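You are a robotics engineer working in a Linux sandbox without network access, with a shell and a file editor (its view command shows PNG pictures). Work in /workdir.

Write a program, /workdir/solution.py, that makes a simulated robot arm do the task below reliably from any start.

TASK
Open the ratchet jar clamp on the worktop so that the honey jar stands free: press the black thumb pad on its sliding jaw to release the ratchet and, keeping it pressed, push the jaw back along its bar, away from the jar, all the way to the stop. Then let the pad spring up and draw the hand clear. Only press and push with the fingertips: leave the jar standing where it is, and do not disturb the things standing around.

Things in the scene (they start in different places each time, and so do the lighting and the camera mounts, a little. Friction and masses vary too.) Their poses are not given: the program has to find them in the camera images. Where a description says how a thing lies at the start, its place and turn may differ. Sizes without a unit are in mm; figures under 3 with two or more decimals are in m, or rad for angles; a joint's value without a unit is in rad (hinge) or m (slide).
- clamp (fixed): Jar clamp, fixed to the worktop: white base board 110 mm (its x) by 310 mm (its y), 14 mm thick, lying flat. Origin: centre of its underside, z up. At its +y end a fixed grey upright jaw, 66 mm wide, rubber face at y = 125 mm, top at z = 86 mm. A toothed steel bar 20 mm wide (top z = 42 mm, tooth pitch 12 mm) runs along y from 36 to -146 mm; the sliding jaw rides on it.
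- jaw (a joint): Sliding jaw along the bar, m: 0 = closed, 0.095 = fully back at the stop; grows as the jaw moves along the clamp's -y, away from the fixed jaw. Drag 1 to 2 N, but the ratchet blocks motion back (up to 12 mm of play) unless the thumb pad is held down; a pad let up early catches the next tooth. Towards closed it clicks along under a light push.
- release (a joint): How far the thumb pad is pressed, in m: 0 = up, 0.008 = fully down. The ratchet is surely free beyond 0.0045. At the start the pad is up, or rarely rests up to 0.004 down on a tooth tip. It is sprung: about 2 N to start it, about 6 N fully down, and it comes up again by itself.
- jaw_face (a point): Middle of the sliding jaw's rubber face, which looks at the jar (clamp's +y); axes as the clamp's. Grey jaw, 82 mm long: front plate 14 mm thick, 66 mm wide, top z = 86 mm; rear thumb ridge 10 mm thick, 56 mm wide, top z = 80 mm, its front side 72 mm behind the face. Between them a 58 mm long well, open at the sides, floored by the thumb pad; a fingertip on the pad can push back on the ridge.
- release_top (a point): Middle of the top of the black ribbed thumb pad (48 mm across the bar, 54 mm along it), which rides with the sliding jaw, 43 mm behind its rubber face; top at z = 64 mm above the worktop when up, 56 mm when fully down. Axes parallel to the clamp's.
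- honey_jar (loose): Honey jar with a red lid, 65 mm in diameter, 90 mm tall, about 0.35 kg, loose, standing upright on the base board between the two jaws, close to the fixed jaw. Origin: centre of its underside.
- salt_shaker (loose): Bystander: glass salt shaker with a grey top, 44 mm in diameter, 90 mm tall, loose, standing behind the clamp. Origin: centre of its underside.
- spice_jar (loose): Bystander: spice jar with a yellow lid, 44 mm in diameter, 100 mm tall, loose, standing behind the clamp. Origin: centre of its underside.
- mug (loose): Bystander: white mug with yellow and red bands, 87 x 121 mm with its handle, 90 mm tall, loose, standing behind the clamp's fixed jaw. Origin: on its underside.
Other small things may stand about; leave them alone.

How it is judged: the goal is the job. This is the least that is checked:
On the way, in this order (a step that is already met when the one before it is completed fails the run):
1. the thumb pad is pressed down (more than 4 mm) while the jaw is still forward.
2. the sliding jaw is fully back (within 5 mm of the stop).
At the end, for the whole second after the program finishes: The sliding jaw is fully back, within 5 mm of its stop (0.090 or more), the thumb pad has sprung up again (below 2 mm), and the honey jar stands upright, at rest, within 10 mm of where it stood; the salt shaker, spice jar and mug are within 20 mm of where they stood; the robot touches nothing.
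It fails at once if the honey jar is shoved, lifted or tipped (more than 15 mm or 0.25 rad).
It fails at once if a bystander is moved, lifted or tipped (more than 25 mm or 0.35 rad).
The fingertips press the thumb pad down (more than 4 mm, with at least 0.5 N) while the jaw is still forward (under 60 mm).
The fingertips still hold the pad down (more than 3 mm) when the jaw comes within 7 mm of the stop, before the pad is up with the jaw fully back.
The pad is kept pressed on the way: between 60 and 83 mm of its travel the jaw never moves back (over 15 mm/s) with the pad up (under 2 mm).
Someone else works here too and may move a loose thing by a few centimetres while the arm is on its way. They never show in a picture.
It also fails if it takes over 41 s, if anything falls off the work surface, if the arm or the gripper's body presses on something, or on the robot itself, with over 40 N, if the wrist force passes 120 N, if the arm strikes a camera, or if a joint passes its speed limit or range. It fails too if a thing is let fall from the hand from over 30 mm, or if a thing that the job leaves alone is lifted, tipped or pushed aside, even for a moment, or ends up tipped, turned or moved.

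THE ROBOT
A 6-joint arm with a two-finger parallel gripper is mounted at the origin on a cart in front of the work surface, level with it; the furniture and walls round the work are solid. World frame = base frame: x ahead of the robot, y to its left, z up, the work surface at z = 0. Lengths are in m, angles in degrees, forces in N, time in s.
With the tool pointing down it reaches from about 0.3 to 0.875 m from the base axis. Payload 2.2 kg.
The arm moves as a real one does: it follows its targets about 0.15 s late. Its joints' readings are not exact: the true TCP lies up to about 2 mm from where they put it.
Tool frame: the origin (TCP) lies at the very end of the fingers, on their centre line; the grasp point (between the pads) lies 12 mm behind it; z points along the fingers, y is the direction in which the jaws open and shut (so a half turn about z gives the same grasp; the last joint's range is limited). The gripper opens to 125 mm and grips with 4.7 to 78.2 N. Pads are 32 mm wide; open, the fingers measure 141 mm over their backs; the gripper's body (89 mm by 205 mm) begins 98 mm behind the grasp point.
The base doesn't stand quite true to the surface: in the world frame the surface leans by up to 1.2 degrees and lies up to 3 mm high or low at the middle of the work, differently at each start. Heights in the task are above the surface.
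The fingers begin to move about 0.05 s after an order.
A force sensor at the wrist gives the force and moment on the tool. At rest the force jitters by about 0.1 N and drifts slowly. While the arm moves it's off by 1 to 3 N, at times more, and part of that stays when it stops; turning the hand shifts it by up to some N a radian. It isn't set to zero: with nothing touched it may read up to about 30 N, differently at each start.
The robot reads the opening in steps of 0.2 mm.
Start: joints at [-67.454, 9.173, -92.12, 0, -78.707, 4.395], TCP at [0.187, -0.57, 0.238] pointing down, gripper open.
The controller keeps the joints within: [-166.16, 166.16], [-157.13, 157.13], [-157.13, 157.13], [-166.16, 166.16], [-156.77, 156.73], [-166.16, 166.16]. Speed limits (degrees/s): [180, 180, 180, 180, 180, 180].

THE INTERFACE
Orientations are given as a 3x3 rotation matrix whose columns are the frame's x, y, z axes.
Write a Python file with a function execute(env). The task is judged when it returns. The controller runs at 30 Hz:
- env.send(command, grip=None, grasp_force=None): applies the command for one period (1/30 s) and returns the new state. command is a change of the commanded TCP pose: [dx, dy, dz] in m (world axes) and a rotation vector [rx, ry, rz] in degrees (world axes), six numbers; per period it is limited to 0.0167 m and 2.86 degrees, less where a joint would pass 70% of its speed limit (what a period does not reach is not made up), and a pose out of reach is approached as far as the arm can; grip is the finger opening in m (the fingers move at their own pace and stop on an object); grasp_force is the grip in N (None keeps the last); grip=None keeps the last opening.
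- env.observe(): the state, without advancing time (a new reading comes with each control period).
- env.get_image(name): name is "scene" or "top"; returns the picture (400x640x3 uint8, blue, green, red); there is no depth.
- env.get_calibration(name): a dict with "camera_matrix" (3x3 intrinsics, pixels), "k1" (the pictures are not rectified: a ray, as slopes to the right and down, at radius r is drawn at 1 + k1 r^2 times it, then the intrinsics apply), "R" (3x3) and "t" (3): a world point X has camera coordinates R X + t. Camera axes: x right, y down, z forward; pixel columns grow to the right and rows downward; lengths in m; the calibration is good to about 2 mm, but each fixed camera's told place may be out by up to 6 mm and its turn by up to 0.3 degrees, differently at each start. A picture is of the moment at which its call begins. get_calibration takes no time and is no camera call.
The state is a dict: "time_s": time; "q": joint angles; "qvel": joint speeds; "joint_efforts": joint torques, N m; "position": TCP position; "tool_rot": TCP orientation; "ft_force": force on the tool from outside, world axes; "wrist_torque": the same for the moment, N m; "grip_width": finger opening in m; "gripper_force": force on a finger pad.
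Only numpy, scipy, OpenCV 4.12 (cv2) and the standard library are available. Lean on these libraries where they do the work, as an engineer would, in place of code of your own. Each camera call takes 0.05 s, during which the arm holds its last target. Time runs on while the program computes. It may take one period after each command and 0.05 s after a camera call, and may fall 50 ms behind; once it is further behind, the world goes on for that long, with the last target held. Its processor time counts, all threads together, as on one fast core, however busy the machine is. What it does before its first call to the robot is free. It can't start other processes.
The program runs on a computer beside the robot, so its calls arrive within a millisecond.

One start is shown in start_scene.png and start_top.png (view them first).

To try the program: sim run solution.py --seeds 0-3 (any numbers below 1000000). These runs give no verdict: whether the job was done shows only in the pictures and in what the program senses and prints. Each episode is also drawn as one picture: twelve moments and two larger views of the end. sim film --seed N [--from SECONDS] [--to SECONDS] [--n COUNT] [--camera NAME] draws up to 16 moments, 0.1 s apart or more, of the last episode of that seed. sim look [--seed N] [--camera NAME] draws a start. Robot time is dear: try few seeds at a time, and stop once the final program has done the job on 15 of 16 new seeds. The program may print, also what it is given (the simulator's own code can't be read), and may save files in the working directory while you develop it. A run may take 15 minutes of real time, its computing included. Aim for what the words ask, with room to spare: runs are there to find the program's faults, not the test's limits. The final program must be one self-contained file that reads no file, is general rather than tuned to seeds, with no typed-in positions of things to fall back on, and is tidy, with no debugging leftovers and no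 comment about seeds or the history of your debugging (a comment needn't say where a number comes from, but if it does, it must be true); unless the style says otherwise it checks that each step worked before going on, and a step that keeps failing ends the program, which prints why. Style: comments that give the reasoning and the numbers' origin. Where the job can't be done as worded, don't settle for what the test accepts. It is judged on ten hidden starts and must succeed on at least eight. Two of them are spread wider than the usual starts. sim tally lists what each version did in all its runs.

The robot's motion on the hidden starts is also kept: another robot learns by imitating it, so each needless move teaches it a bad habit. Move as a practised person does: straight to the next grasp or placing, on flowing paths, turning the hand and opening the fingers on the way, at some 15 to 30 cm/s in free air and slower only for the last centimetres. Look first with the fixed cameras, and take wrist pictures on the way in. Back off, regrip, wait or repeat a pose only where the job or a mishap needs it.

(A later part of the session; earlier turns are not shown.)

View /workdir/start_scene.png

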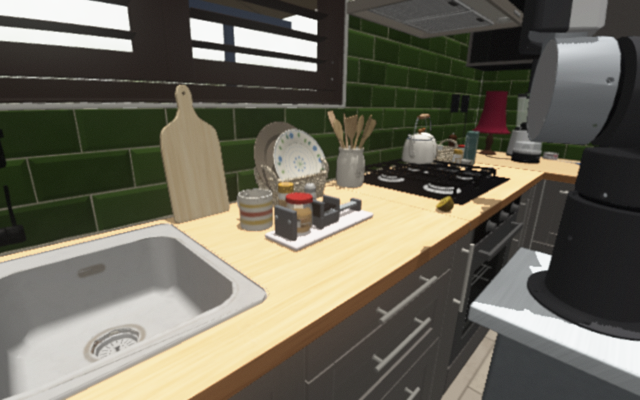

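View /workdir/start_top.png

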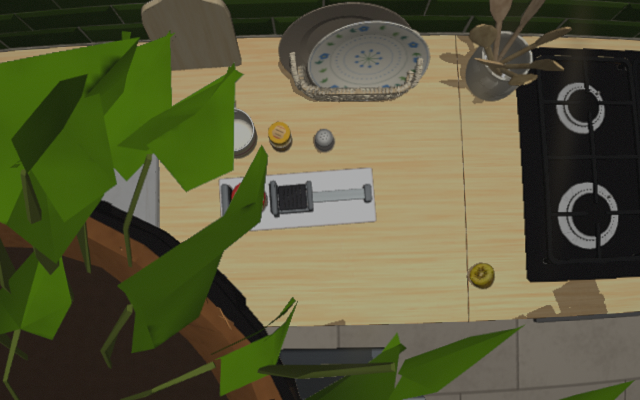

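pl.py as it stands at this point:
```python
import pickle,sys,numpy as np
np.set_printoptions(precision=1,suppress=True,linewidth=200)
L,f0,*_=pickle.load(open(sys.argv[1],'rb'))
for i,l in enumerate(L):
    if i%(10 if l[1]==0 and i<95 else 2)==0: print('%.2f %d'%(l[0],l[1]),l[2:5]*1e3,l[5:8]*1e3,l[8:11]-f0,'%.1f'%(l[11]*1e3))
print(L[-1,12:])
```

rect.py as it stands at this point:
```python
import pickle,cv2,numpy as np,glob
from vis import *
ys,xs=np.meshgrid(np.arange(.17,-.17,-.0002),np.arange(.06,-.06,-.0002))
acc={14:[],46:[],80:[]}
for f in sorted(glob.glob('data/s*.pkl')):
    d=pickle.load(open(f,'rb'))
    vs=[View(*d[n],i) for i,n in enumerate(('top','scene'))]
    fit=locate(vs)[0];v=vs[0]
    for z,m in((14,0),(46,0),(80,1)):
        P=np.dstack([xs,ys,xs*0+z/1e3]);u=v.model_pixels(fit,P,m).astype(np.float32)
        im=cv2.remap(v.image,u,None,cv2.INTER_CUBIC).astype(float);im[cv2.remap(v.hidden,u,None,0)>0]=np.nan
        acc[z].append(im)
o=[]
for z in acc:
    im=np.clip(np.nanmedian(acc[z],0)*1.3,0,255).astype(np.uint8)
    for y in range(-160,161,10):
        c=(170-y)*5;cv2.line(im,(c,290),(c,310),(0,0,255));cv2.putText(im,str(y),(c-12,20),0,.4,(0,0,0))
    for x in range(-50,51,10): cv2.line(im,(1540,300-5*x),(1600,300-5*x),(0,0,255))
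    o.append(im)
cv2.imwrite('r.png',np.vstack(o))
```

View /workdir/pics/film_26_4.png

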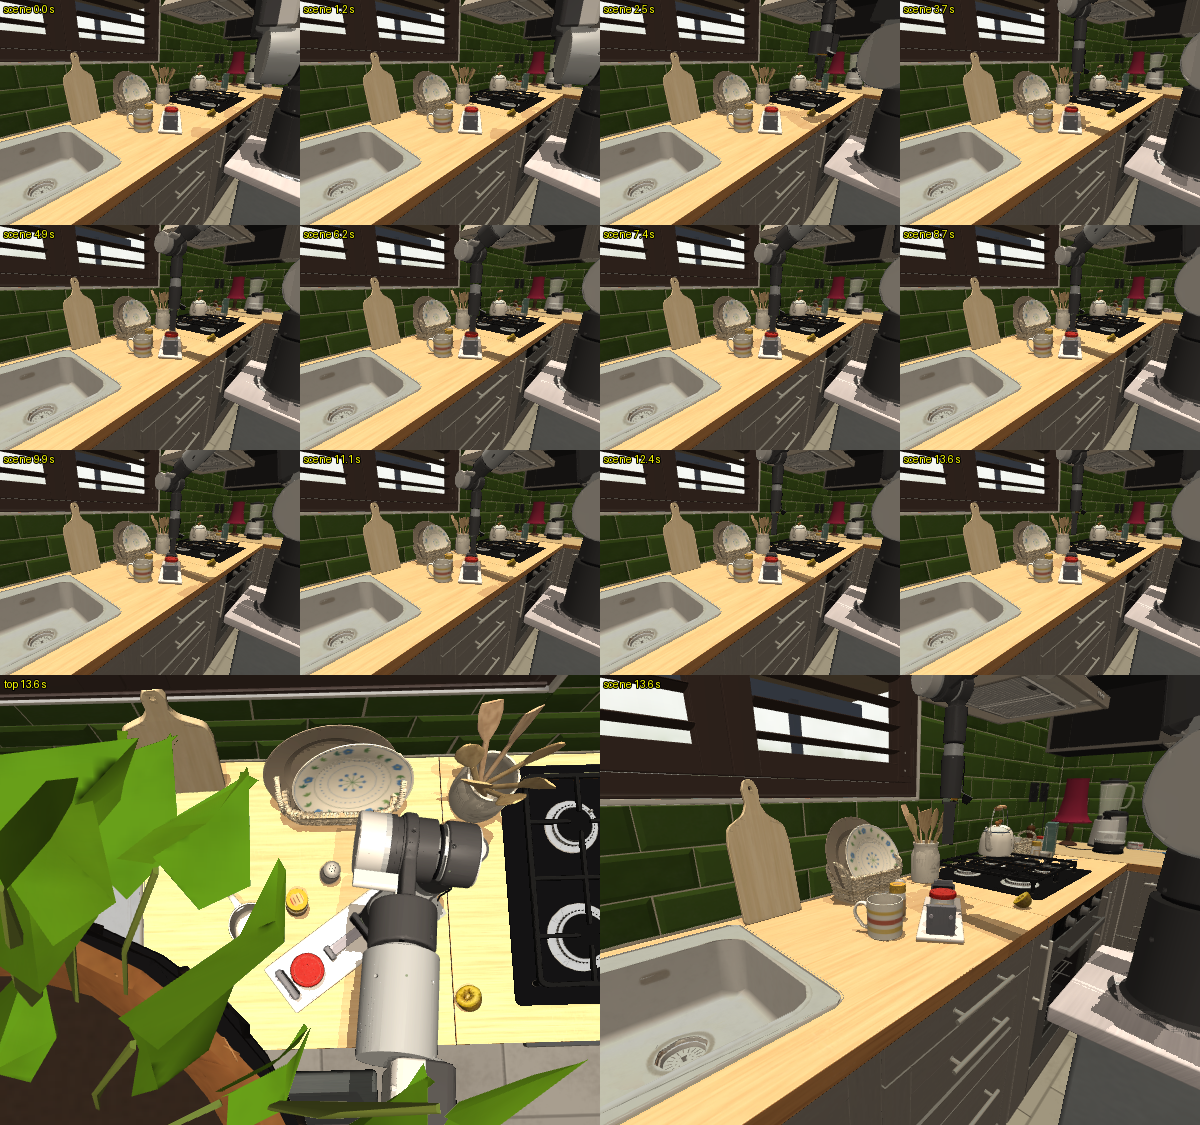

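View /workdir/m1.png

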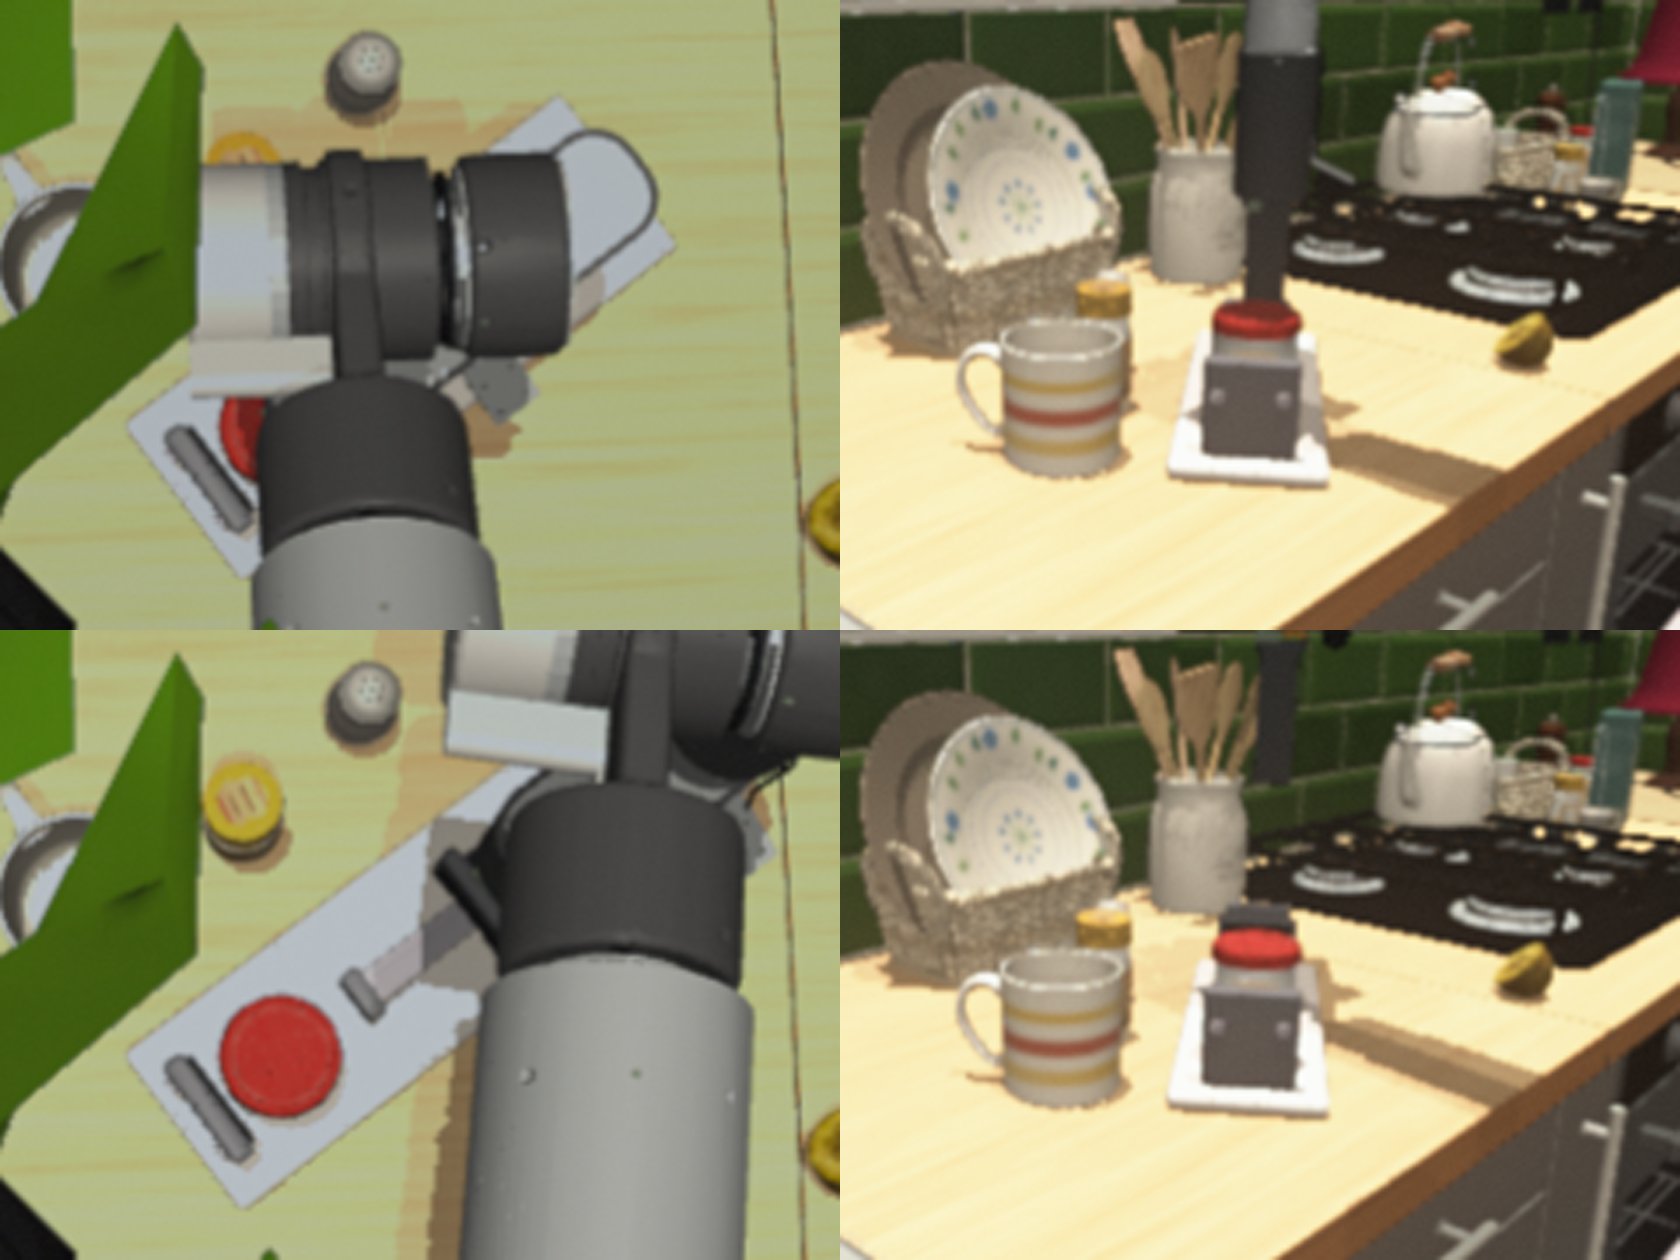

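```bash
cd /workdir; mv log*.pkl data/exp0.pkl; cat > solution.py <<'E'
"""Open the ratchet jar clamp: press the thumb pad, slide the jaw to its stop, lift off.

The clamp is found by fitting a 3-D model to both fixed cameras at once, because a plant
hides part of it from above and the jar can hide the sliding jaw from the side. The shut
fingertips then go into the well on the jaw, and the rest is done by feel. Units: m, s, N.
"""
import cv2
import numpy as np
from scipy.interpolate import BPoly
from scipy.ndimage import map_coordinates
from scipy.optimize import least_squares
from scipy.spatial.transform import Rotation, Slerp


class StepFailed(Exception):
    """A step did not work; the message says why."""


# ------------------------------------------------------------------ the clamp's model
# Sizes are in the clamp's frame and come from the task's description, except where noted.

BOARD_WIDTH, BOARD_LENGTH, BOARD_TOP = 0.110, 0.310, 0.014
STROKE = 0.095
FACE = 0.055                # y of the closed jaw's face, measured in top pictures
PAD_Y = FACE - 0.043
PAD_UP, PAD_DOWN = 0.064, 0.056
RIDGE_TOP, PLATE_TOP = 0.080, 0.086
JAR_Y, JAR_RADIUS, JAR_TOP = 0.090, 0.0325, 0.104     # the jar all but touches the fixed jaw

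# Rough looks in the three channels of View.colour: yellowness, brightness, redness.
WOOD, WHITE, GREY, BLACK, RED = np.array(
    [(1, 0, 0), (0, 0, 0), (0, -1, 0), (0, -1.6, 0), (0, 0, 1)], float)
SHINY = np.full(3, np.nan)  # steel and glass hide things but give no dependable edge
FIXED, SLIDES, LOOSE = range(3)


def box(width, y0, y1, z0, z1):
    return np.array([(x, y, z) for x in (-width / 2, width / 2) for y in (y0, y1) for z in (z0, z1)])


def jar_slice(z0, z1):
    angles = np.linspace(0, 2 * np.pi, 16, endpoint=False)
    return np.array([(JAR_RADIUS * np.cos(a), JAR_Y + JAR_RADIUS * np.sin(a), z)
                     for a in angles for z in (z0, z1)])


# Convex parts, from far to near as the scene camera sees them. The stop, the undersides,
# the lid's depth and the fixed jaw's thickness are estimated from pictures.
PARTS = [
    (box(BOARD_WIDTH, -BOARD_LENGTH / 2, BOARD_LENGTH / 2, 0, BOARD_TOP), WHITE, FIXED),
    (box(0.034, -0.146, -0.134, BOARD_TOP, 0.048), GREY, FIXED),                  # stop
    (box(0.020, -0.134, 0.0, 0.032, 0.042), SHINY, FIXED),                        # bar
    (box(0.056, FACE - 0.082, FACE - 0.072, 0.018, RIDGE_TOP), GREY, SLIDES),     # thumb ridge
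    (box(0.056, FACE - 0.072, FACE - 0.014, 0.018, 0.052), GREY, SLIDES),         # jaw body
    (box(0.048, PAD_Y - 0.027, PAD_Y + 0.027, PAD_DOWN, PAD_UP), BLACK, SLIDES),  # thumb pad
    (box(0.066, FACE - 0.014, FACE, 0.018, PLATE_TOP), GREY, SLIDES),             # front plate
    (jar_slice(BOARD_TOP, 0.092), SHINY, LOOSE),                                  # jar
    (jar_slice(0.092, JAR_TOP), RED, LOOSE),                                      # lid
    (box(0.066, 0.125, 0.143, BOARD_TOP, PLATE_TOP), GREY, FIXED),                # fixed jaw
]
LOOKS = np.array([look for _, look, _ in PARTS] + [WOOD])

# A "fit" is the vector of these unknowns. SPREAD is how far each may plausibly be from
# its first guess, which decides the matter wherever the pictures say little.
PLACE, LEAN, YAW, JAW, JAR = slice(0, 3), slice(3, 5), 5, 6, slice(7, 9)
MOUNTS, BLEED = slice(9, 15), slice(15, 21)
SPREAD = np.array([
    1, 1, 0.003,                # place: free on the worktop, which is within 3 mm of z = 0
    0.01, 0.01, 10,             # lean (up to 1.2 degrees) and a free yaw, in rad
    0.010,                      # jaw
    0.008, 0.005,               # the jar's shift between the jaws
    *[0.005] * 3, *[0.004] * 3,  # the cameras' 6 mm and 0.3 degrees, as shifts at the clamp
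    *[0.5] * 6,                 # pixels by which edges bleed, per camera and colour channel
])
USUAL_JAW = 0.012           # the jaw was seen to start between 0 and 24 mm


def clamp_axes(fit):
    return (Rotation.from_rotvec([*fit[LEAN], 0]) * Rotation.from_rotvec([0, 0, fit[YAW]])).as_matrix()


# ------------------------------------------------------------------ finding the clamp

CELL = 0.004                # grid for the rough search, over the arm's reach ahead of it
GRID = np.stack(np.meshgrid(np.arange(0.15, 1.0, CELL), np.arange(-0.55, 0.55, CELL)), -1)


def sample(picture, pixels, order=1):
    return map_coordinates(picture, [pixels[..., 1], pixels[..., 0]], order=order, mode="nearest")


class View:
    """One camera's picture, in colours taken relative to the worktop's to cancel the lighting."""

    def __init__(self, index, image, calibration):
        self.index = index
        self.K, self.R, self.t = (np.asarray(calibration[k], float) for k in ("camera_matrix", "R", "t"))
        self.k1 = calibration["k1"]
        image = image.astype(np.float32)
        blue, green, red = cv2.split(image)
        hue, sat, value = cv2.split(cv2.cvtColor(image, cv2.COLOR_BGR2HSV))
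        # Yellowness tells the white and grey clamp from the wood even in shadow.
        yellow = (np.maximum(red, green) - blue) / (value + 10)
        wood = (hue > 20) & (hue < 80) & (sat > 0.15) & (sat < 0.55) & (value > 50)
        on_wood = self.from_above(wood, 0) > 0.9
        if not on_wood.any():
            raise StepFailed("the worktop cannot be seen")
        wood_yellow, wood_value = (np.median(self.from_above(c, 0)[on_wood]) for c in (yellow, value))
        # Green equal to blue sets the lid apart from honey and terracotta.
        redness = np.clip(((red - green) / (red + 10) - 0.25) / 0.3, 0, 1) * (abs(green - blue) < 0.12 * red + 5)
        self.colour = [np.clip(yellow / wood_yellow, 0, 1.2), 2 * value / wood_value, redness]
        leaves = (hue > 65) & (hue < 150) & (sat > 0.52)
        self.hidden = cv2.dilate(leaves.astype(np.uint8), np.ones((5, 5)))

    def project(self, points):
        cam = points @ self.R.T + self.t
        slope = cam[..., :2] / cam[..., 2:]
        # The floor of 2/3 is where the lens formula would fold far points back into view.
        slope *= np.maximum(1 + self.k1 * (slope ** 2).sum(-1, keepdims=True), 2 / 3)
        return slope @ self.K[:2, :2].T + self.K[:2, 2]

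    def from_above(self, picture, z):
        """Resample a picture onto GRID, laid at height z."""
        pixels = self.project(np.dstack([GRID, np.full(GRID.shape[:2], z)]))
        return cv2.remap(picture.astype(np.float32), pixels.astype(np.float32), None, cv2.INTER_LINEAR)

    def model_pixels(self, fit, points, motion):
        shifts = np.array([(0, 0, 0), (0, -fit[JAW], 0), (*fit[JAR], 0)])
        world = (points + shifts[motion]) @ clamp_axes(fit).T + fit[PLACE]
        return self.project(world + fit[MOUNTS].reshape(2, 3)[self.index])

    def outline(self, fit):
        """Visible outline points, with their motion, outward normal and expected colour step."""
        labels = np.full(self.hidden.shape, len(PARTS), np.uint8)
        rows = []
        for part, (corners, _, motion) in enumerate(PARTS):
            pixels = self.model_pixels(fit, corners, motion)
            hull = cv2.convexHull(pixels.astype(np.float32), returnPoints=False).ravel()
            cv2.fillConvexPoly(labels, np.round(pixels[hull] * 16).astype(np.int32), part, shift=4)
            for a, b in zip(hull, np.roll(hull, -1)):
                side = pixels[b] - pixels[a]
                length = np.linalg.norm(side)
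                count = round(length / 2.5)     # about one point per width of the picture's blur
                if count:
                    share = (np.arange(count)[:, None] + 0.5) / count
                    rest = np.tile([side[1] / length, -side[0] / length, motion, part], (count, 1))
                    rows.append(np.hstack([corners[a] + share * (corners[b] - corners[a]), rest]))
        rows = np.vstack(rows)
        points, normals, (motion, part) = rows[:, :3], rows[:, 3:5], rows[:, 5:].T.astype(int)
        pixels = self.model_pixels(fit, points, motion)
        inner, outer = (sample(labels, pixels + d * normals, 0) for d in (-1, 2))
        steps = np.nan_to_num(LOOKS[outer] - LOOKS[inner])
        steps[(LOOKS[part] == RED).all(1)] = -RED       # the lid stands out against anything
        size = np.linalg.norm(steps, axis=1)
        keep = (inner == part) & (outer != part) & (size > 0) & (sample(self.hidden, pixels, 0) == 0)
        return points[keep], motion[keep], normals[keep], steps[keep] / size[keep, None]

    def contrast(self, pixels, normals, steps):
        """How strongly the picture changes across each point in the expected way."""
        change = [sample(c, pixels + normals) - sample(c, pixels - normals) for c in self.colour]
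        return (np.stack(change, -1) * steps).sum(-1)

    def match_edges(self, fit, reach):
        """Pair outline points with edges up to `reach` pixels away.

        Returns a function giving the pairs' misses in pixels for any fit, and which
        points found an edge."""
        points, motion, normals, steps = self.outline(fit)
        pixels = self.model_pixels(fit, points, motion)
        offsets = np.arange(-reach, reach + 0.1, 0.25)
        contrast = self.contrast(pixels + offsets[:, None, None] * normals, normals, steps)
        best = (contrast * np.exp(-0.3 * (offsets[:, None] / reach) ** 2)).argmax(0)   # nearer is likelier
        found = (contrast[best, np.arange(len(best))] > 0.2) & (abs(offsets[best]) < reach)
        edges = pixels + offsets[best, None] * normals
        channel = abs(steps).argmax(1)

        def misses(trial):
            across = ((self.model_pixels(trial, points, motion) - edges) * normals).sum(1)
            return (across + trial[BLEED].reshape(2, 3)[self.index, channel])[found]

        return misses, found


def rough_pose(views):
    """x, y and yaw of the best match to a colourless board with wood round it and a red lid on it."""
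    plain = sum(v.from_above(np.clip((0.68 - v.colour[0]) * 5, -1, 1) * (1 - v.hidden), BOARD_TOP) for v in views)
    lid = sum(v.from_above(v.colour[2], JAR_TOP - 0.005) for v in views)
    maps = np.dstack([plain, lid])
    half = round(0.19 / CELL)       # holds the board and its rim at any yaw
    u, v = np.meshgrid(*[np.arange(-half, half + 1) * CELL] * 2)
    matches = []
    for yaw in np.radians(np.arange(-88, 89, 4)):       # the jar end is to the robot's left
        x, y = u * np.cos(yaw) + v * np.sin(yaw), v * np.cos(yaw) - u * np.sin(yaw)
        outside = np.maximum(abs(x) - BOARD_WIDTH / 2, abs(y) - BOARD_LENGTH / 2)
        on_lid = np.hypot(x, y - JAR_Y) < JAR_RADIUS
        board, rim = (outside < 0) & ~on_lid, (outside > 0) & (outside < 0.02)
        template = np.dstack([board / board.sum() - rim / rim.sum(), 0.7 * on_lid / on_lid.sum()])
        scores = cv2.matchTemplate(maps, template.astype(np.float32), cv2.TM_CCORR)
        _, score, _, (col, row) = cv2.minMaxLoc(scores)
        matches.append((score, *GRID[row + half, col + half], yaw))
    return max(matches)[1:]


def refine(views, fit, guess, reach):
    """One round of edge matching and least squares; returns the fit and its standard errors."""
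    matches = [view.match_edges(fit, reach)[0] for view in views]

    def misses(trial):
        return np.concatenate([match(trial) for match in matches])

    # Cauchy weights shed false matches. Neighbouring points err together, so each counts
    # as good to only 1.5 pixels.
    weights = 1 / np.hypot(1, misses(fit) / (0.4 * reach)) / 1.5
    result = least_squares(lambda p: np.concatenate([misses(p) * weights, (p - guess) / SPREAD]),
                           fit, method="lm", x_scale=0.01, ftol=1e-3)
    return result.x, np.sqrt(np.diag(np.linalg.inv(result.jac.T @ result.jac)))


def scan_jaw(views, fit):
    """The jaw position with the most edge support; the usual one if the jaw is hidden."""
    def support(jaw):
        trial = fit.copy()
        trial[JAW] = jaw
        total = -((jaw - USUAL_JAW) / SPREAD[JAW]) ** 2
        for view in views:
            points, motion, normals, steps = view.outline(trial)
            contrast = view.contrast(view.model_pixels(trial, points, motion), normals, steps)
            total += np.clip(contrast[motion == SLIDES], -0.6, 0.6).sum()
        return total

    return max(np.arange(0, STROKE / 2, 0.002), key=support)


def fit_clamp(views):
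    """Returns the fit, its standard errors and the share of the outline that lies on edges."""
    guess = np.zeros(len(SPREAD))
    guess[[0, 1, YAW, JAW]] = *rough_pose(views), USUAL_JAW
    fit = guess.copy()
    for reach in (7, 5, 3):
        fit, errors = refine(views, fit, guess, reach)
    fit[JAW] = scan_jaw(views, fit)     # its parallel edges could trap a local search
    for reach in (3, 2, 2):
        fit, errors = refine(views, fit, guess, reach)
    return fit, errors, np.concatenate([view.match_edges(fit, 1.5)[1] for view in views]).mean()


def find_clamp(env):
    for _ in range(3):
        pictures = [(env.get_image(name), env.get_calibration(name)) for name in ("top", "scene")]
        fit, errors, share = fit_clamp([View(i, *picture) for i, picture in enumerate(pictures)])
        if share > 0.6:                 # true fits were seen to reach 0.8 or more
            return fit, errors
    raise StepFailed(f"the clamp was not found: only {share:.0%} of its outline matches")


# ------------------------------------------------------------------ working the clamp

PERIOD = 1 / 30
FREE_SPEED, ACCELERATION = 0.28, 0.6
HOVER = PLATE_TOP + 0.014   # clears the jaw's top by more than the height error
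CLEAR = 0.150               # well above the jar and the things standing around
PRESS = 12.0                # the pad bottoms at 6 N; the rest covers the sensor's 1 to 3 N error
BOTTOMED = 9.0
BLOCKED = 8.0               # the jaw's drag of up to 2 N and the sensor's error stay below this
# Speed per newton of force error. With the arm's stiffness, measured at about 5 N/mm
# downward, and its 0.15 s lag, a much higher gain would ring.
YIELD = 0.001


class Hand:
    """The shut fingertips, moved and sensed in the clamp's frame."""

    def __init__(self, env, fit):
        self.env, self.origin, self.axes = env, fit[PLACE], clamp_axes(fit)
        self.state = env.observe()
        self.zero = self.state["ft_force"]

    @property
    def position(self):
        return (self.state["position"] - self.origin) @ self.axes

    @property
    def force(self):
        return (self.state["ft_force"] - self.zero) @ self.axes

    def step(self, shift, turn=(0, 0, 0)):
        # A grip of 40 N keeps the fingers together when one is pushed from the side.
        self.state = self.env.send(np.r_[self.axes @ shift, turn], grip=0.0, grasp_force=40)

    def drive(self, vx, vy, vz):
        self.step(np.array([vx, vy, vz]) * PERIOD)


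def paced(length, start_speed, end_speed):
    """Distance covered at each period along a free move, with bounded speed and acceleration."""
    distances, speed = [0.0], start_speed
    while distances[-1] < length:
        braking = np.sqrt(end_speed ** 2 + 2 * ACCELERATION * (length - distances[-1]))
        speed = min(speed + ACCELERATION * PERIOD, FREE_SPEED, braking)
        distances.append(min(distances[-1] + speed * PERIOD, length))
    return np.array(distances)


def approach(hand, pad_y):
    """One arc that stays high and ends running straight down over the pad.

    The hand turns on the way so that the shut tips (32 by 16 mm) lie across the bar, which
    leaves 21 mm to spare at each end of the 58 mm well."""
    start, end = hand.position, np.array([0, pad_y, HOVER])
    above = end + [0, 0, 0.14]
    bezier = BPoly(np.array([start, (start + above) / 2, above, end])[:, None], [0, 1])
    shares = np.linspace(0, 1, 400)
    arc = np.r_[0, np.linalg.norm(np.diff(bezier(shares), axis=0), axis=1).cumsum()]
    path = bezier(np.interp(paced(arc[-1], 0, 0.05), arc, shares))

    ends = Rotation.from_matrix([hand.state["tool_rot"], hand.axes @ np.diag([1, -1, -1])])
    progress = np.minimum(np.linspace(0, 1.15, len(path)), 1)       # turned before the descent
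    poses = Slerp([0, 1], ends)(progress ** 2 * (3 - 2 * progress))
    for shift, turn in zip(np.diff(path, axis=0), (poses[1:] * poses[:-1].inv()).as_rotvec(degrees=True)):
        hand.step(shift, turn)
        if np.linalg.norm(hand.force) > 25:     # far more than moving and turning can cause
            raise StepFailed("the hand met something on its way to the clamp")
    if hand.state["grip_width"] > 0.004:
        raise StepFailed("the fingers did not shut")


def descend(hand, pad_y):
    """Go down until something firm is felt, and return its height."""
    untouched = [hand.state["ft_force"]]
    for _ in range(round(6 / PERIOD)):
        x, y, z = hand.position
        if z > PLATE_TOP + 0.008:       # zero the sensor in the same motion that will touch
            untouched.append(hand.state["ft_force"])
        hand.zero = np.mean(untouched[-5:], axis=0)
        load = hand.force[2]
        if load > BOTTOMED:
            return z
        if z < PAD_DOWN - 0.012:
            break
        # The arm settles some mm off its target: steer that out until the pad is touched.
        steer = 3.0 if z > PAD_UP + 0.004 else 0.0
        limit = np.interp(z, [PAD_UP + 0.008, HOVER], [0.025, 0.05])
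        hand.drive(-steer * x, steer * (pad_y - y), -min(limit, 0.004 * (PRESS - load)))
    raise StepFailed("nothing firm was felt where the thumb pad should be")


def glide(hand, shift, start_speed=0.0):
    """A straight free move that ends at rest."""
    length = np.linalg.norm(shift)
    for distance in np.diff(paced(length, start_speed, 0)):
        hand.step(np.array(shift) * distance / length)


def press_pad(hand, pad_y):
    """Press the pad to its bottom. The height at which the hand stops tells pad from rim."""
    offsets = [0.0]
    while offsets:
        offset = offsets.pop(0)
        height = descend(hand, pad_y + offset)
        if height < (PAD_DOWN + RIDGE_TOP) / 2:
            return offset
        if offset == 0:
            # From the high front plate the well lies to the rear, from the lower ridge to
            # the front. They differ by only 6 mm, so the other way is tried next.
            towards_well = -0.02 if height > (RIDGE_TOP + PLATE_TOP) / 2 else 0.02
            offsets = [towards_well, -towards_well]
        if offsets:
            glide(hand, [0, 0, HOVER + 0.005 - height])
            glide(hand, [0, offsets[0] - offset, 0])
    raise StepFailed("the fingertips keep landing on the jaw instead of its thumb pad")


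def slide_jaw(hand, travel, doubt):
    """Keep the pad down and push the jaw back until it is blocked `travel` (+- `doubt`) away.

    Friction on the pad carries the jaw; should the tips slip, the ridge takes over."""
    start = hand.position[1]
    for press in (PRESS, PRESS + 5, PRESS + 10):
        speed = 0.0
        for _ in range(round(6 / PERIOD)):
            left = travel - (start - hand.position[1])
            _, resistance, load = hand.force
            if resistance > BLOCKED:
                break
            if left < -doubt - 0.035:   # more than the tips could slip inside the well
                raise StepFailed("the jaw's stop was not felt")
            # Slow down in time, given the lag, and wait if the pad is not firmly down.
            limit = np.interp(left - doubt, [0.002, 0.030], [0.02, 0.10]) * np.clip((load - 6) / 2, 0, 1)
            speed = min(speed + ACCELERATION / 2 * PERIOD, limit)
            hand.drive(0, -speed, YIELD * (load - press))
        if resistance > BLOCKED and left < doubt and load > BOTTOMED - 2:
            return
        # Short of the stop a tooth has caught: take the strain off it and press harder.
        for _ in range(round(0.6 / PERIOD)):
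            hand.drive(0, 2 * YIELD * max(hand.force[1], 0), YIELD * (hand.force[2] - press - 5))
    raise StepFailed(f"the jaw is stuck about {left * 1000:.0f} mm short of its stop")


def let_up(hand):
    """Rise with the pad, still leaning lightly on the jaw so that it stays at the stop."""
    bottom = hand.position[2]
    for _ in range(round(2 / PERIOD)):
        if hand.position[2] > bottom + PAD_UP - PAD_DOWN + 0.001:
            return
        hand.drive(0, 2 * YIELD * max(hand.force[1] - 6, 0), 0.03)
    raise StepFailed("the hand does not come up off the pad")


def withdraw(hand):
    """Straight up out of the well; then let the arm catch up with its target."""
    glide(hand, [0, 0, max(CLEAR - hand.position[2], 0.01)], start_speed=0.03)
    for _ in range(round(0.2 / PERIOD)):
        hand.drive(0, 0, 0)


def execute(env):
    hand = None
    try:
        fit, errors = find_clamp(env)
        hand = Hand(env, fit)
        pad_y = PAD_Y - fit[JAW]
        approach(hand, pad_y)
        offset = press_pad(hand, pad_y)
        # The travel depends only on where the jaw sat on its bar, not on the camera mounts.
        slide_jaw(hand, STROKE - fit[JAW], 0.003 + 2.5 * errors[JAW] + abs(offset))
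        let_up(hand)
        print("The jaw is back at its stop.")
    except StepFailed as failure:
        print(f"Stopped: {failure}.")
    if hand is not None:
        withdraw(hand)
E
cat > mkdbg.sh <<'E'
cp solution.py dbg.py; cat >> dbg.py <<'F'

import pickle,time,sys
_ex=execute;_st=Hand.step;_fc=find_clamp;LOG=[];INFO={}
PH=['approach','descend','glide','slide_jaw','let_up','withdraw']
def _step(self,shift,turn=(0,0,0)):
    f=sys._getframe(1)
    while f.f_code.co_name not in PH: f=f.f_back
    _st(self,shift,turn)
    LOG.append([self.state['time_s'],PH.index(f.f_code.co_name),*(np.array(shift)*30),*self.position,*self.force,self.state['grip_width'],*self.state['q']])
Hand.step=_step
def find_clamp(env):
    INFO['fit'],INFO['err']=_fc(env);return PERT(INFO['fit'].copy()),INFO['err']
PERT=lambda f:f
def execute(env):
    _ex(env)
    L=np.array(LOG);fit=INFO['fit']
    d=L[L[:,1]==1];s=L[L[:,1]==3];u=L[L[:,1]==4]
    print('pose',np.round(fit[:3]*1e3),'yaw %.0f jaw %.1f+-%.1f'%(np.degrees(fit[5]),fit[6]*1e3,INFO['err'][6]*1e3))
    if len(s) and len(u):
        print('touch %.1f bottom %.1f land %.1f %.1f travel-pred %.1f load %.1f..%.1f drag %.1f maxFy %.1f liftdy %.1f'%(d[d[:,10]>1.8][0,7]*1e3,d[-1,7]*1e3,d[-1,5]*1e3,(d[-1,6]-PAD_Y+fit[6])*1e3,(d[-1,6]-s[-1,6]-STROKE+fit[6])*1e3,s[:,10].min(),s[:,10].max(),s[:-6,9].max(),u[:,9].max(),(u[:,6].max()-s[-1,6])*1e3))
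    names=("top","scene")
    pickle.dump((L,np.zeros(3),fit,[env.get_image(n) for n in names],[env.get_calibration(n) for n in names]),open(f"/workdir/log{time.time_ns()}.pkl","wb"))
F
E
sh mkdbg.sh; sim run dbg.py --seeds 7,11; python3 pl.py $(ls log*.pkl|head -1)
```

```text
seed 7: ran (10.07 s, 0.44 s of it while the program computed)
  peaks (forces smoothed over 0.04 s; joint_speed as a share of its limit): {'wrist_N': 27.13, 'joint_speed': 0.24}
  printed:
    The jaw is back at its stop.
    pose [430. 131.  -1.] yaw -14 jaw 2.9+-1.3
    touch 66.9 bottom 59.1 land 0.1 -0.0 travel-pred 9.0 load 7.6..27.9 drag 7.7 maxFy 7.9 liftdy -0.6
seed 11: ran (9.46 s, 0.42 s of it while the program computed)
  peaks (forces smoothed over 0.04 s; joint_speed as a share of its limit): {'wrist_N': 26.71, 'joint_speed': 0.23}
  printed:
    The jaw is back at its stop.
    pose [445.  57.  -2.] yaw -36 jaw 23.7+-0.6
    touch 61.8 bottom 54.9 land 0.1 0.1 travel-pred 2.9 load 5.8..26.9 drag 6.5 maxFy 8.8 liftdy -0.1
seed 7 drawn, picture: /workdir/pics/film_28_7.png
seed 11 drawn, picture: /workdir/pics/film_28_11.png
2 run
0.56 0 [-4.9 19.4  0.2] [ 161.7 -654.7  234.2] [0.1 0.  0. ] 125.1
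0.89 0 [-53.6 213.4   1.8] [ 159.4 -638.7  238.8] [ 1.1 -1.5 -0.2] 49.6
1.23 0 [-68.3 271.6   0.3] [ 141.5 -563.2  241. ] [-0.8  0.1 -0.6] 0.4
1.56 0 [-68.3 271.5  -4.1] [ 120.  -473.1  241.5] [-0.3  0.2 -0.8] 0.4
1.89 0 [-68.2 271.3 -12.1] [  97.3 -382.7  240. ] [ 0.2 -0.2  0.3] 0.4
2.23 0 [-68.  270.4 -26. ] [  74.6 -292.4  235.4] [-0.6 -0.4 -1.3] 0.4
2.56 0 [-67.1 266.8 -52.4] [  51.  -202.9  225.8] [0.6 1.1 0.6] 0.4
2.89 0 [ -62.4  248.  -113.9] [  27.9 -115.4  205. ] [1.1 1.3 0.4] 0.4
3.23 0 [ -19.2   76.3 -192.1] [  8.9 -37.7 160.7] [ 1.2  1.2 -0.1] 0.4
3.49 1 [ -8.9  16.1 -48. ] [  2.7 -16.5 115.4] [-0.1 -0.2 -0.6] 0.4
3.56 1 [ -7.8  13.9 -48.7] [  2.7 -16.  109.7] [-1.1 -1.1 -0.3] 0.4
3.62 1 [ -9.1  11.  -47.6] [  3.4 -14.5 106.1] [0.4 0.6 0.5] 0.4
3.69 1 [-10.9   6.5 -45.7] [  3.6 -13.3 102.8] [-0.8  0.5  0.4] 0.4
3.76 1 [-10.2   3.7 -48.8] [  3.1 -12.6  99.2] [ 0.   0.2 -0.3] 0.4
3.83 1 [ -8.1   2.3 -47.7] [  2.3 -12.3  95.6] [ 0.8 -0.1 -0.9] 0.4
3.89 1 [ -5.8   1.4 -44.5] [  1.6 -12.   92.1] [ 0.6  0.3 -0.5] 0.4
3.96 1 [ -3.6   0.9 -41.4] [  0.9 -11.9  88.7] [ 0.1  0.5 -0. ] 0.4
4.03 1 [ -2.    0.6 -38.5] [  0.4 -11.9  85.6] [0.2 0.2 0.1] 0.4
4.09 1 [ -0.7   0.5 -35.8] [  0.1 -11.8  82.6] [ 0.7 -0.9 -0. ] 0.4
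4.16 1 [ -0.    0.2 -33.3] [ -0.1 -11.7  80. ] [ 0.3 -0.7 -0.6] 0.4
4.22 1 [  0.4   0.1 -31. ] [ -0.2 -11.7  77.5] [-0.1 -0.1  0.1] 0.4
4.29 1 [  0.6  -0.  -28.9] [ -0.2 -11.7  75.2] [-0.1 -0.1 -0.7] 0.4
4.36 1 [  0.6  -0.1 -26.9] [ -0.2 -11.6  73.1] [ 0.8  0.3 -0.2] 0.4
4.42 1 [  0.5  -0.2 -25. ] [ -0.2 -11.6  71.1] [ 0.5  0.  -0.1] 0.4
4.49 1 [  0.5  -0.2 -25. ] [ -0.2 -11.6  69.3] [ 0.4 -0.3  0.2] 0.4
4.56 1 [  0.4  -0.3 -25. ] [ -0.1 -11.6  67.5] [-0.  -0.5 -0. ] 0.4
4.62 1 [  0.  -0. -25.] [ -0.1 -11.5  65.8] [-0.6 -0.6  0.2] 0.4
4.69 1 [  0.  -0. -25.] [ -0.1 -11.5  64.2] [ 0.  -0.6 -0. ] 0.4
4.76 1 [  0.  -0. -25.] [ -0.1 -11.5  62.5] [-0.3 -0.1  0.9] 0.4
4.83 1 [  0.  -0. -25.] [ -0.  -11.5  61.2] [-0.8 -0.6  3.1] 0.4
4.89 1 [  0.  -0. -25.] [ -0.  -11.5  59.5] [-0.7 -0.8  3.8] 0.4
4.96 1 [  0.  -0. -25.] [ -0.  -11.5  57.9] [-0.3 -1.   4.5] 0.4
5.03 1 [  0.  -0. -25.] [ -0.  -11.5  56.2] [-0.7 -1.5  5.2] 0.4
5.09 1 [ -0.   -0.  -24.3] [  0.1 -11.5  54.9] [-3.3 -2.5 17.7] 0.4
5.16 3 [  0.  -20.    4.3] [  0.2 -10.9  54.8] [-5.7 -1.9 23.3] 0.4
5.22 3 [  0.  -40.   13.3] [  0.3 -10.6  54.8] [-6.9 -1.3 25.5] 0.4
5.29 3 [  0.  -60.   14.9] [  0.3 -10.7  54.7] [-7.1  0.7 25.2] 0.4
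5.36 3 [  0.  -80.   10.8] [  0.3 -12.1  54.8] [-6.7  2.5 20.6] 0.4
5.42 3 [   0.  -100.     7.4] [  0.2 -15.7  54.9] [-6.   2.3 17.8] 0.4
5.49 3 [   0.  -100.     2.8] [  0.2 -20.4  54.9] [-5.1  2.9 13.1] 0.4
5.56 3 [   0.  -100.     0.2] [  0.2 -26.6  55. ] [-4.4  2.8 11.2] 0.4
5.62 3 [   0. -100.   -2.] [  0.2 -33.2  55. ] [-4.2  2.   9.3] 0.4
5.69 3 [   0. -100.   -4.] [  0.2 -39.9  55. ] [-3.5  0.9  8.1] 0.4
5.76 3 [   0.  -100.    -2.5] [  0.2 -46.6  55. ] [-3.5  0.7  9.9] 0.4
5.83 3 [  0.  -95.7  -2.1] [  0.2 -53.3  55. ] [-4.2  1.1 10.4] 0.4
5.89 3 [  0.  -76.6   0.2] [  0.2 -60.   54.9] [-4.2  1.9 11.9] 0.4
5.96 3 [  0.  -58.   -0.2] [  0.2 -66.2  54.9] [-4.6  1.4 12. ] 0.4
6.03 3 [  0.  -41.1  -0.1] [  0.2 -71.6  54.9] [-4.6  0.8 12. ] 0.4
6.09 3 [  0.  -27.2   0.6] [  0.2 -76.   54.9] [-4.9  0.8 13.3] 0.4
6.16 3 [  0. -20.   1.] [  0.2 -79.2  54.9] [-4.4  1.  12.7] 0.4
6.22 3 [  0.  -20.    0.9] [  0.2 -81.6  54.9] [-4.6  1.1 12.1] 0.4
6.29 3 [  0.  -20.    0.2] [  0.2 -82.6  54.9] [-5.3  3.2 10.7] 0.4
6.36 3 [  0.  -20.   -1.9] [  0.3 -82.8  54.9] [-4.8  6.5  8.4] 0.4
6.42 3 [  0.  -15.2  -4.5] [  0.8 -84.1  55. ] [-2.1  5.7  6. ] 0.4
6.49 3 [  0.  -10.4  -4.7] [  1.2 -85.1  55. ] [-2.2  4.9  5.8] 0.4
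6.56 3 [  0.  -10.   -3.1] [  1.4 -85.6  55. ] [-2.2  6.3  7.7] 0.4
6.62 3 [  0.  -20.   -2.1] [  1.5 -85.7  54.9] [-3.8  8.1  9.5] 0.4
6.69 4 [ 0.   5.3 30. ] [  1.6 -86.   54.9] [-3.6  8.6  9.8] 0.4
6.76 4 [ 0.   5.6 30. ] [  2.  -87.4  55. ] [-0.5  3.8  5.9] 0.4
6.83 4 [ 0.  0. 30.] [  2.  -87.9  55.7] [0.1 4.7 4.7] 0.4
6.89 4 [ 0.  0. 30.] [  1.8 -88.2  57.1] [1.2 4.1 5.2] 0.4
6.96 4 [ 0.  0. 30.] [  1.3 -89.4  58.2] [2.8 3.7 3.8] 0.4
7.03 4 [ 0.  0. 30.] [  0.5 -90.7  60. ] [1.6 2.3 3.5] 0.4
7.09 4 [ 0.  0. 30.] [ -0.3 -91.9  61.7] [1.2 1.2 2.9] 0.4
7.16 4 [ 0.  0. 30.] [ -1.1 -92.9  63.5] [0.3 0.1 0.7] 0.4
7.22 2 [ 0.  0. 50.] [ -2.4 -94.3  64.7] [-0.7 -0.8 -0.6] 0.4
7.29 2 [ 0.  0. 90.] [ -2.  -94.1  67.1] [ 0.4 -0.5 -0.3] 0.4
7.36 2 [  0.   0. 130.] [ -1.6 -93.8  70.9] [ 0.   0.  -1.8] 0.4
7.42 2 [  0.   0. 170.] [ -1.5 -93.8  76.6] [-0.4 -0.8 -1.5] 0.4
7.49 2 [  0.   0. 210.] [ -1.2 -93.6  84.9] [-0.9 -0.4 -0.9] 0.4
7.56 2 [  0.   0. 217.] [ -0.8 -93.3  95.7] [-0.1 -0.7 -1. ] 0.4
7.62 2 [  0.    0.  174.9] [ -0.6 -93.2 108.6] [-0.9 -0.9 -0.3] 0.4
7.69 2 [  0.    0.  132.1] [  0.2 -92.6 122.2] [-0.6  0.3  2. ] 0.4
7.76 2 [ 0.  0. 88.] [  0.8 -92.1 134.4] [ 0.2 -0.6  2.2] 0.4
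7.83 2 [ 0.   0.  40.3] [  1. -92. 144.] [ 0.7 -0.   1.6] 0.4
7.89 5 [0. 0. 0.] [  1.1 -92.  150.6] [-0.3 -1.   1.1] 0.4
7.96 5 [0. 0. 0.] [  0.9 -92.1 153.8] [-0.3  0.1  0.9] 0.4
8.03 5 [0. 0. 0.] [  0.2 -92.6 154.4] [ 0.2 -0.7  0.2] 0.4
[   4.8  -18.9 -127.8   -0.6  -70.7   41.5]
```

```bash
cd /workdir; mkdir -p old; mv log*.pkl old/; python3 - <<'E'
s=open('solution.py').read()
def rep(a,b):
    global s
    assert a in s,a
    s=s.replace(a,b)
rep("""PRESS = 12.0                # the pad bottoms at 6 N; the rest covers the sensor's 1 to 3 N error
BOTTOMED = 9.0
""","""PAD_SPRING = 6.0            # force that holds the pad fully down
BOTTOMED = PAD_SPRING + 3   # allowing for the sensor's error of 1 to 3 N
PRESS = BOTTOMED + 6        # the load was seen to dip by 6 N when the tips slip on the pad
""")
rep("""        limit = np.interp(z, [PAD_UP + 0.008, HOVER], [0.025, 0.05])
        hand.drive(-steer * x, steer * (pad_y - y), -min(limit, 0.004 * (PRESS - load)))
""","""        # Slower as the pad gives, so that the lag adds little force when it bottoms.
        speed = min(np.interp(z, [PAD_UP + 0.008, HOVER], [0.03, 0.05]),
                    np.interp(load, [1.5, 3.5], [0.05, 0.013]))
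        hand.drive(-steer * x, steer * (pad_y - y), -speed)
""")
rep("""            limit = np.interp(left - doubt, [0.002, 0.030], [0.02, 0.10]) * np.clip((load - 6) / 2, 0, 1)
""","""            limit = min(np.interp(left - doubt, [0.002, 0.030], [0.02, 0.10]),
                        np.interp(load, [PAD_SPRING, BOTTOMED], [0, 0.10]))
""")
rep("load > BOTTOMED - 2:","load > PAD_SPRING:")
a=s.index("def let_up");b=s.index("def withdraw")
s=s[:a]+'''def let_up(hand):
    """Rise with the pad, leaning lightly on the jaw to keep it at the stop.

    Returns whether the pad came up: if so, it still pushes with over 2 N at 6 mm of rise,
    and that force is gone once the tips have left it."""
    bottom = hand.position[2]
    rises, loads = [0.0], [hand.force[2]]
    while rises[-1] < 0.012:
        if len(rises) > 2 / PERIOD:
            raise StepFailed("the hand does not come up off the pad")
        hand.drive(0, 2 * YIELD * max(hand.force[1] - 5, 0), 0.03)
        rises.append(hand.position[2] - bottom)
        loads.append(hand.force[2])
    following, free = np.interp([(0.005, 0.0055, 0.006), (0.010, 0.011, 0.012)], rises, loads).mean(axis=1)
    return following - free > 1.0


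def open_jaw(hand, pad_y, travel, doubt):
    for _ in range(2):
        offset = press_pad(hand, pad_y)
        slide_jaw(hand, travel, doubt + abs(offset))
        if let_up(hand):
            return
        # The pad can only hang on a tooth tip short of the stop, so push home once more.
        pad_y, travel, doubt = hand.position[1], 0.0, 0.005
    raise StepFailed("the thumb pad does not spring up")


'''+s[b:]
a=s.index("        offset = press_pad(hand, pad_y)\n        # The travel");b=s.index('        print("The jaw')
s=s[:a]+'''        # The travel depends only on where the jaw sat on its bar, not on the camera mounts.
        open_jaw(hand, pad_y, STROKE - fit[JAW], 0.003 + 2.5 * errors[JAW])
'''+s[b:]
open('solution.py','w').write(s)
s=open('mkdbg.sh').read()
rep("    names=","""        r=u[:,7]-s[-1,7];print('padfollow',np.round(np.interp(np.arange(1,13)*1e-3,r,u[:,10]),1),'phases',[int(p) for i,p in enumerate(L[:,1]) if i==0 or p!=L[i-1,1]],'dz slide %.1f'%(np.ptp(s[:,7])*1e3))
    names=""")
open('mkdbg.sh','w').write(s)
E
cat > stress.py <<'E'
import pickle,glob,cv2,numpy as np
from solution import *
cv2.setNumThreads(1)
np.set_printoptions(precision=1,suppress=True,linewidth=200)
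rng=np.random.default_rng(0)
for f in sorted(glob.glob('data/s*.pkl')):
    d=pickle.load(open(f,'rb'))
    vs=[View(i,*d[n]) for i,n in enumerate(('top','scene'))]
    fit,e,sh=fit_clamp(vs)
    pad=lambda g:clamp_axes(fit).T@(g[PLACE]+clamp_axes(g)@[0,PAD_Y-g[JAW],.06])*1e3
    line='%s yaw %3.0f jaw %4.1f sh %.2f'%(f[5:9],np.degrees(fit[5]),fit[6]*1e3,sh)
    for y0,y1 in((-.07,.07),(-.07,.2),(-.25,.25)):
        im=d['top'][0].copy();P=vs[0].model_pixels(fit,box(.2,y0,y1,.05,.06),0)
        cv2.fillConvexPoly(im,cv2.convexHull(P.astype(np.int32)),(15,90,55))
        g,e,sh=fit_clamp([View(0,im,d['top'][1]),vs[1]])
        line+=' | %s dj %5.1f+-%3.1f dyaw %4.1f %.2f'%(np.array2string(pad(g)-pad(fit),formatter={'all':lambda v:'%5.1f'%v}),(g[6]-fit[6])*1e3,e[6]*1e3,np.degrees(g[5]-fit[5]),sh)
    print(line)
E
OMP_NUM_THREADS=1 OPENBLAS_NUM_THREADS=1 python3 stress.py
```

```text
s000 yaw  18 jaw  9.1 sh 0.96 | [ -0.5   2.3   0.2] dj  -2.3+-3.1 dyaw -0.1 0.98 | [ -0.2   2.8   0.2] dj  -2.6+-3.0 dyaw -0.0 0.97 | [  0.2 -11.2  -1.0] dj  -1.1+-3.1 dyaw -1.2 0.97
s001 yaw   9 jaw -0.5 sh 0.95 | [  0.1   1.2   0.1] dj  -1.2+-2.8 dyaw -0.1 0.96 | [ -0.1   0.9   0.3] dj  -0.7+-2.8 dyaw -0.1 0.95 | [  7.2  -7.2  -0.6] dj   0.3+-2.9 dyaw -0.2 0.96
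s002 yaw  40 jaw 16.9 sh 0.93 | [  0.0   8.7   0.2] dj  -8.5+-6.4 dyaw  0.0 0.93 | [  0.0  10.9   0.7] dj  -9.6+-6.1 dyaw -0.0 0.95 | [ -0.2  -9.8  -0.9] dj  -8.3+-5.7 dyaw  0.1 0.99
s003 yaw -14 jaw  9.4 sh 0.86 | [-21.4  10.6   2.5] dj  -5.2+-1.8 dyaw -1.2 0.49 | [ -9.8   4.8   0.6] dj  -2.7+-1.8 dyaw -1.3 0.70 | [  3.3  -3.4  -0.9] dj  -0.8+-1.7 dyaw -1.1 0.96
s004 yaw  35 jaw 10.3 sh 0.98 | [ -0.1  -0.1   0.1] dj   0.1+-7.4 dyaw -0.0 0.99 | [ -0.1   2.0   0.4] dj  -1.4+-7.5 dyaw  0.2 0.99 | [  2.1 -23.4  -1.7] dj   0.0+-8.1 dyaw  0.3 0.99
s005 yaw  -2 jaw 13.3 sh 0.87 | [ -0.6   4.6   0.3] dj  -4.4+-2.2 dyaw  0.1 0.83 | [ -0.2   5.2  -0.1] dj  -5.5+-2.5 dyaw -0.1 0.86 | [ 14.8 -10.7  -1.8] dj  -2.5+-2.2 dyaw -0.8 0.91
s006 yaw   6 jaw 15.1 sh 0.93 | [ -0.3   6.5   0.1] dj  -6.3+-3.5 dyaw -0.0 0.97 | [  0.4   5.6  -0.5] dj  -6.5+-3.5 dyaw -0.3 0.96 | [ 11.0 -11.4  -2.1] dj  -4.7+-3.5 dyaw -0.7 0.94
s007 yaw -14 jaw  3.0 sh 0.84 | [ -0.3   0.8   0.1] dj  -0.6+-1.5 dyaw  0.0 0.83 | [  2.3  -0.9  -0.6] dj   0.3+-1.5 dyaw -1.1 0.94 | [  7.4  -6.5  -1.4] dj   1.1+-1.5 dyaw -1.8 0.90
s008 yaw  -7 jaw 22.0 sh 0.89 | [ -0.6   4.0   0.4] dj  -3.8+-1.8 dyaw -0.0 0.92 | [ -0.4   4.0   0.4] dj  -3.8+-1.8 dyaw -0.1 0.92 | [ 12.1  -3.9  -0.8] dj  -2.0+-2.0 dyaw -0.7 0.93
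s009 yaw   6 jaw  5.5 sh 0.94 | [ -9.1   7.2   0.5] dj  -4.1+-2.4 dyaw  0.3 0.61 | [ -5.2   5.3   0.1] dj  -3.8+-2.3 dyaw -0.2 0.79 | [  1.1  -3.8  -0.8] dj  -3.3+-2.4 dyaw -0.4 0.95
s010 yaw  -5 jaw 11.1 sh 0.93 | [  0.0   1.3   0.1] dj  -1.4+-1.8 dyaw -0.2 0.94 | [  0.4   0.9  -0.0] dj  -1.1+-1.9 dyaw -0.3 0.95 | [ 11.7 -12.2  -1.6] dj   0.5+-1.9 dyaw -1.2 0.97
s011 yaw -36 jaw 23.6 sh 0.93 | [  0.1   0.2   0.1] dj  -0.2+-1.1 dyaw -0.0 0.94 | [  1.7   0.0   0.4] dj   0.1+-1.2 dyaw -0.2 0.96 | [  4.2   0.8   0.1] dj   0.2+-1.3 dyaw -0.3 0.95
s012 yaw  -4 jaw 15.1 sh 0.91 | [ -0.2   1.8   0.1] dj  -1.7+-1.7 dyaw  0.0 0.89 | [ -0.5   2.3   0.4] dj  -1.9+-1.8 dyaw  0.1 0.92 | [  5.6  -4.7  -0.3] dj  -1.3+-1.8 dyaw -0.2 0.90
s013 yaw  37 jaw 10.9 sh 0.91 | [ -0.1   0.9   0.2] dj  -0.8+-9.1 dyaw -0.0 0.88 | [ -0.3   1.4   0.5] dj  -0.6+-7.3 dyaw -0.5 0.97 | [ -1.0 -12.2  -0.8] dj  -0.7+-7.9 dyaw -0.6 0.98
s014 yaw  -1 jaw  3.9 sh 0.93 | [  0.1   2.2  -0.0] dj  -2.4+-1.9 dyaw -0.0 0.95 | [  0.6   1.0  -0.2] dj  -1.5+-1.9 dyaw -0.3 0.95 | [  6.0  -9.0  -1.3] dj   0.0+-1.9 dyaw -1.0 0.94
s015 yaw -40 jaw 10.1 sh 0.86 | [ -0.2  -0.2  -0.1] dj   0.3+-1.1 dyaw  0.0 0.83 | [  1.8  -0.4  -0.2] dj   0.7+-1.1 dyaw -1.1 0.86 | [  7.5  -3.9  -0.5] dj   1.3+-1.1 dyaw -2.3 0.81
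s016 yaw   1 jaw 23.1 sh 0.90 | [ -0.2   7.8   0.1] dj  -7.7+-2.6 dyaw  0.0 0.95 | [ -0.2   7.4  -0.6] dj  -8.0+-2.7 dyaw  0.1 0.95 | [  5.6   3.4  -1.3] dj  -6.9+-2.7 dyaw  0.0 0.94
s017 yaw -17 jaw  0.3 sh 0.85 | [ -0.1   0.5   0.0] dj  -0.5+-1.3 dyaw  0.1 0.85 | [  3.5  -0.4  -0.1] dj   0.7+-1.4 dyaw -1.1 0.88 | [ 16.0  -2.6  -1.0] dj   1.4+-1.5 dyaw -1.4 0.90
s018 yaw -19 jaw  3.0 sh 0.90 | [ -0.6   1.7   0.4] dj  -1.6+-1.4 dyaw -0.0 0.91 | [  0.1   1.5   0.6] dj  -1.4+-1.5 dyaw -0.4 0.94 | [  9.4  -6.7  -0.4] dj  -0.5+-1.6 dyaw -1.2 0.95
s019 yaw -27 jaw  1.3 sh 0.90 | [ -0.3  -0.1   0.1] dj   0.3+-1.3 dyaw -0.1 0.88 | [  0.8  -0.5   0.3] dj   1.1+-1.4 dyaw -0.8 0.92 | [  3.7  -3.0  -0.1] dj   0.7+-1.4 dyaw -1.2 0.93
s020 yaw   2 jaw 11.5 sh 0.97 | [ -0.2   1.9   0.1] dj  -2.1+-2.3 dyaw  0.0 0.97 | [  0.4   1.0  -0.5] dj  -1.8+-2.3 dyaw -0.1 0.96 | [  6.2  -6.5  -1.3] dj  -1.1+-2.3 dyaw -0.3 0.96
s021 yaw  21 jaw 14.1 sh 0.93 | [ -0.2   6.1   0.0] dj  -6.0+-4.9 dyaw  0.0 0.97 | [ -0.2   4.7  -0.6] dj  -5.3+-5.4 dyaw  0.4 0.97 | [  4.0 -18.0  -2.9] dj  -5.1+-5.2 dyaw  0.1 0.94
s022 yaw  19 jaw 10.0 sh 0.93 | [ -0.1   1.9   0.0] dj  -1.8+-4.3 dyaw -0.0 0.95 | [ -0.2   2.5   0.1] dj  -2.3+-4.2 dyaw  0.1 0.95 | [-30.4   9.1   0.5] dj  -1.7+-4.4 dyaw -12.9 0.52
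s023 yaw  -7 jaw -0.0 sh 0.97 | [  0.1   0.7   0.3] dj  -0.7+-1.8 dyaw -0.1 0.96 | [  0.0   0.7   0.3] dj  -0.7+-1.8 dyaw -0.1 0.96 | [  4.0  -4.1  -0.4] dj   0.1+-1.8 dyaw -0.6 0.96
```

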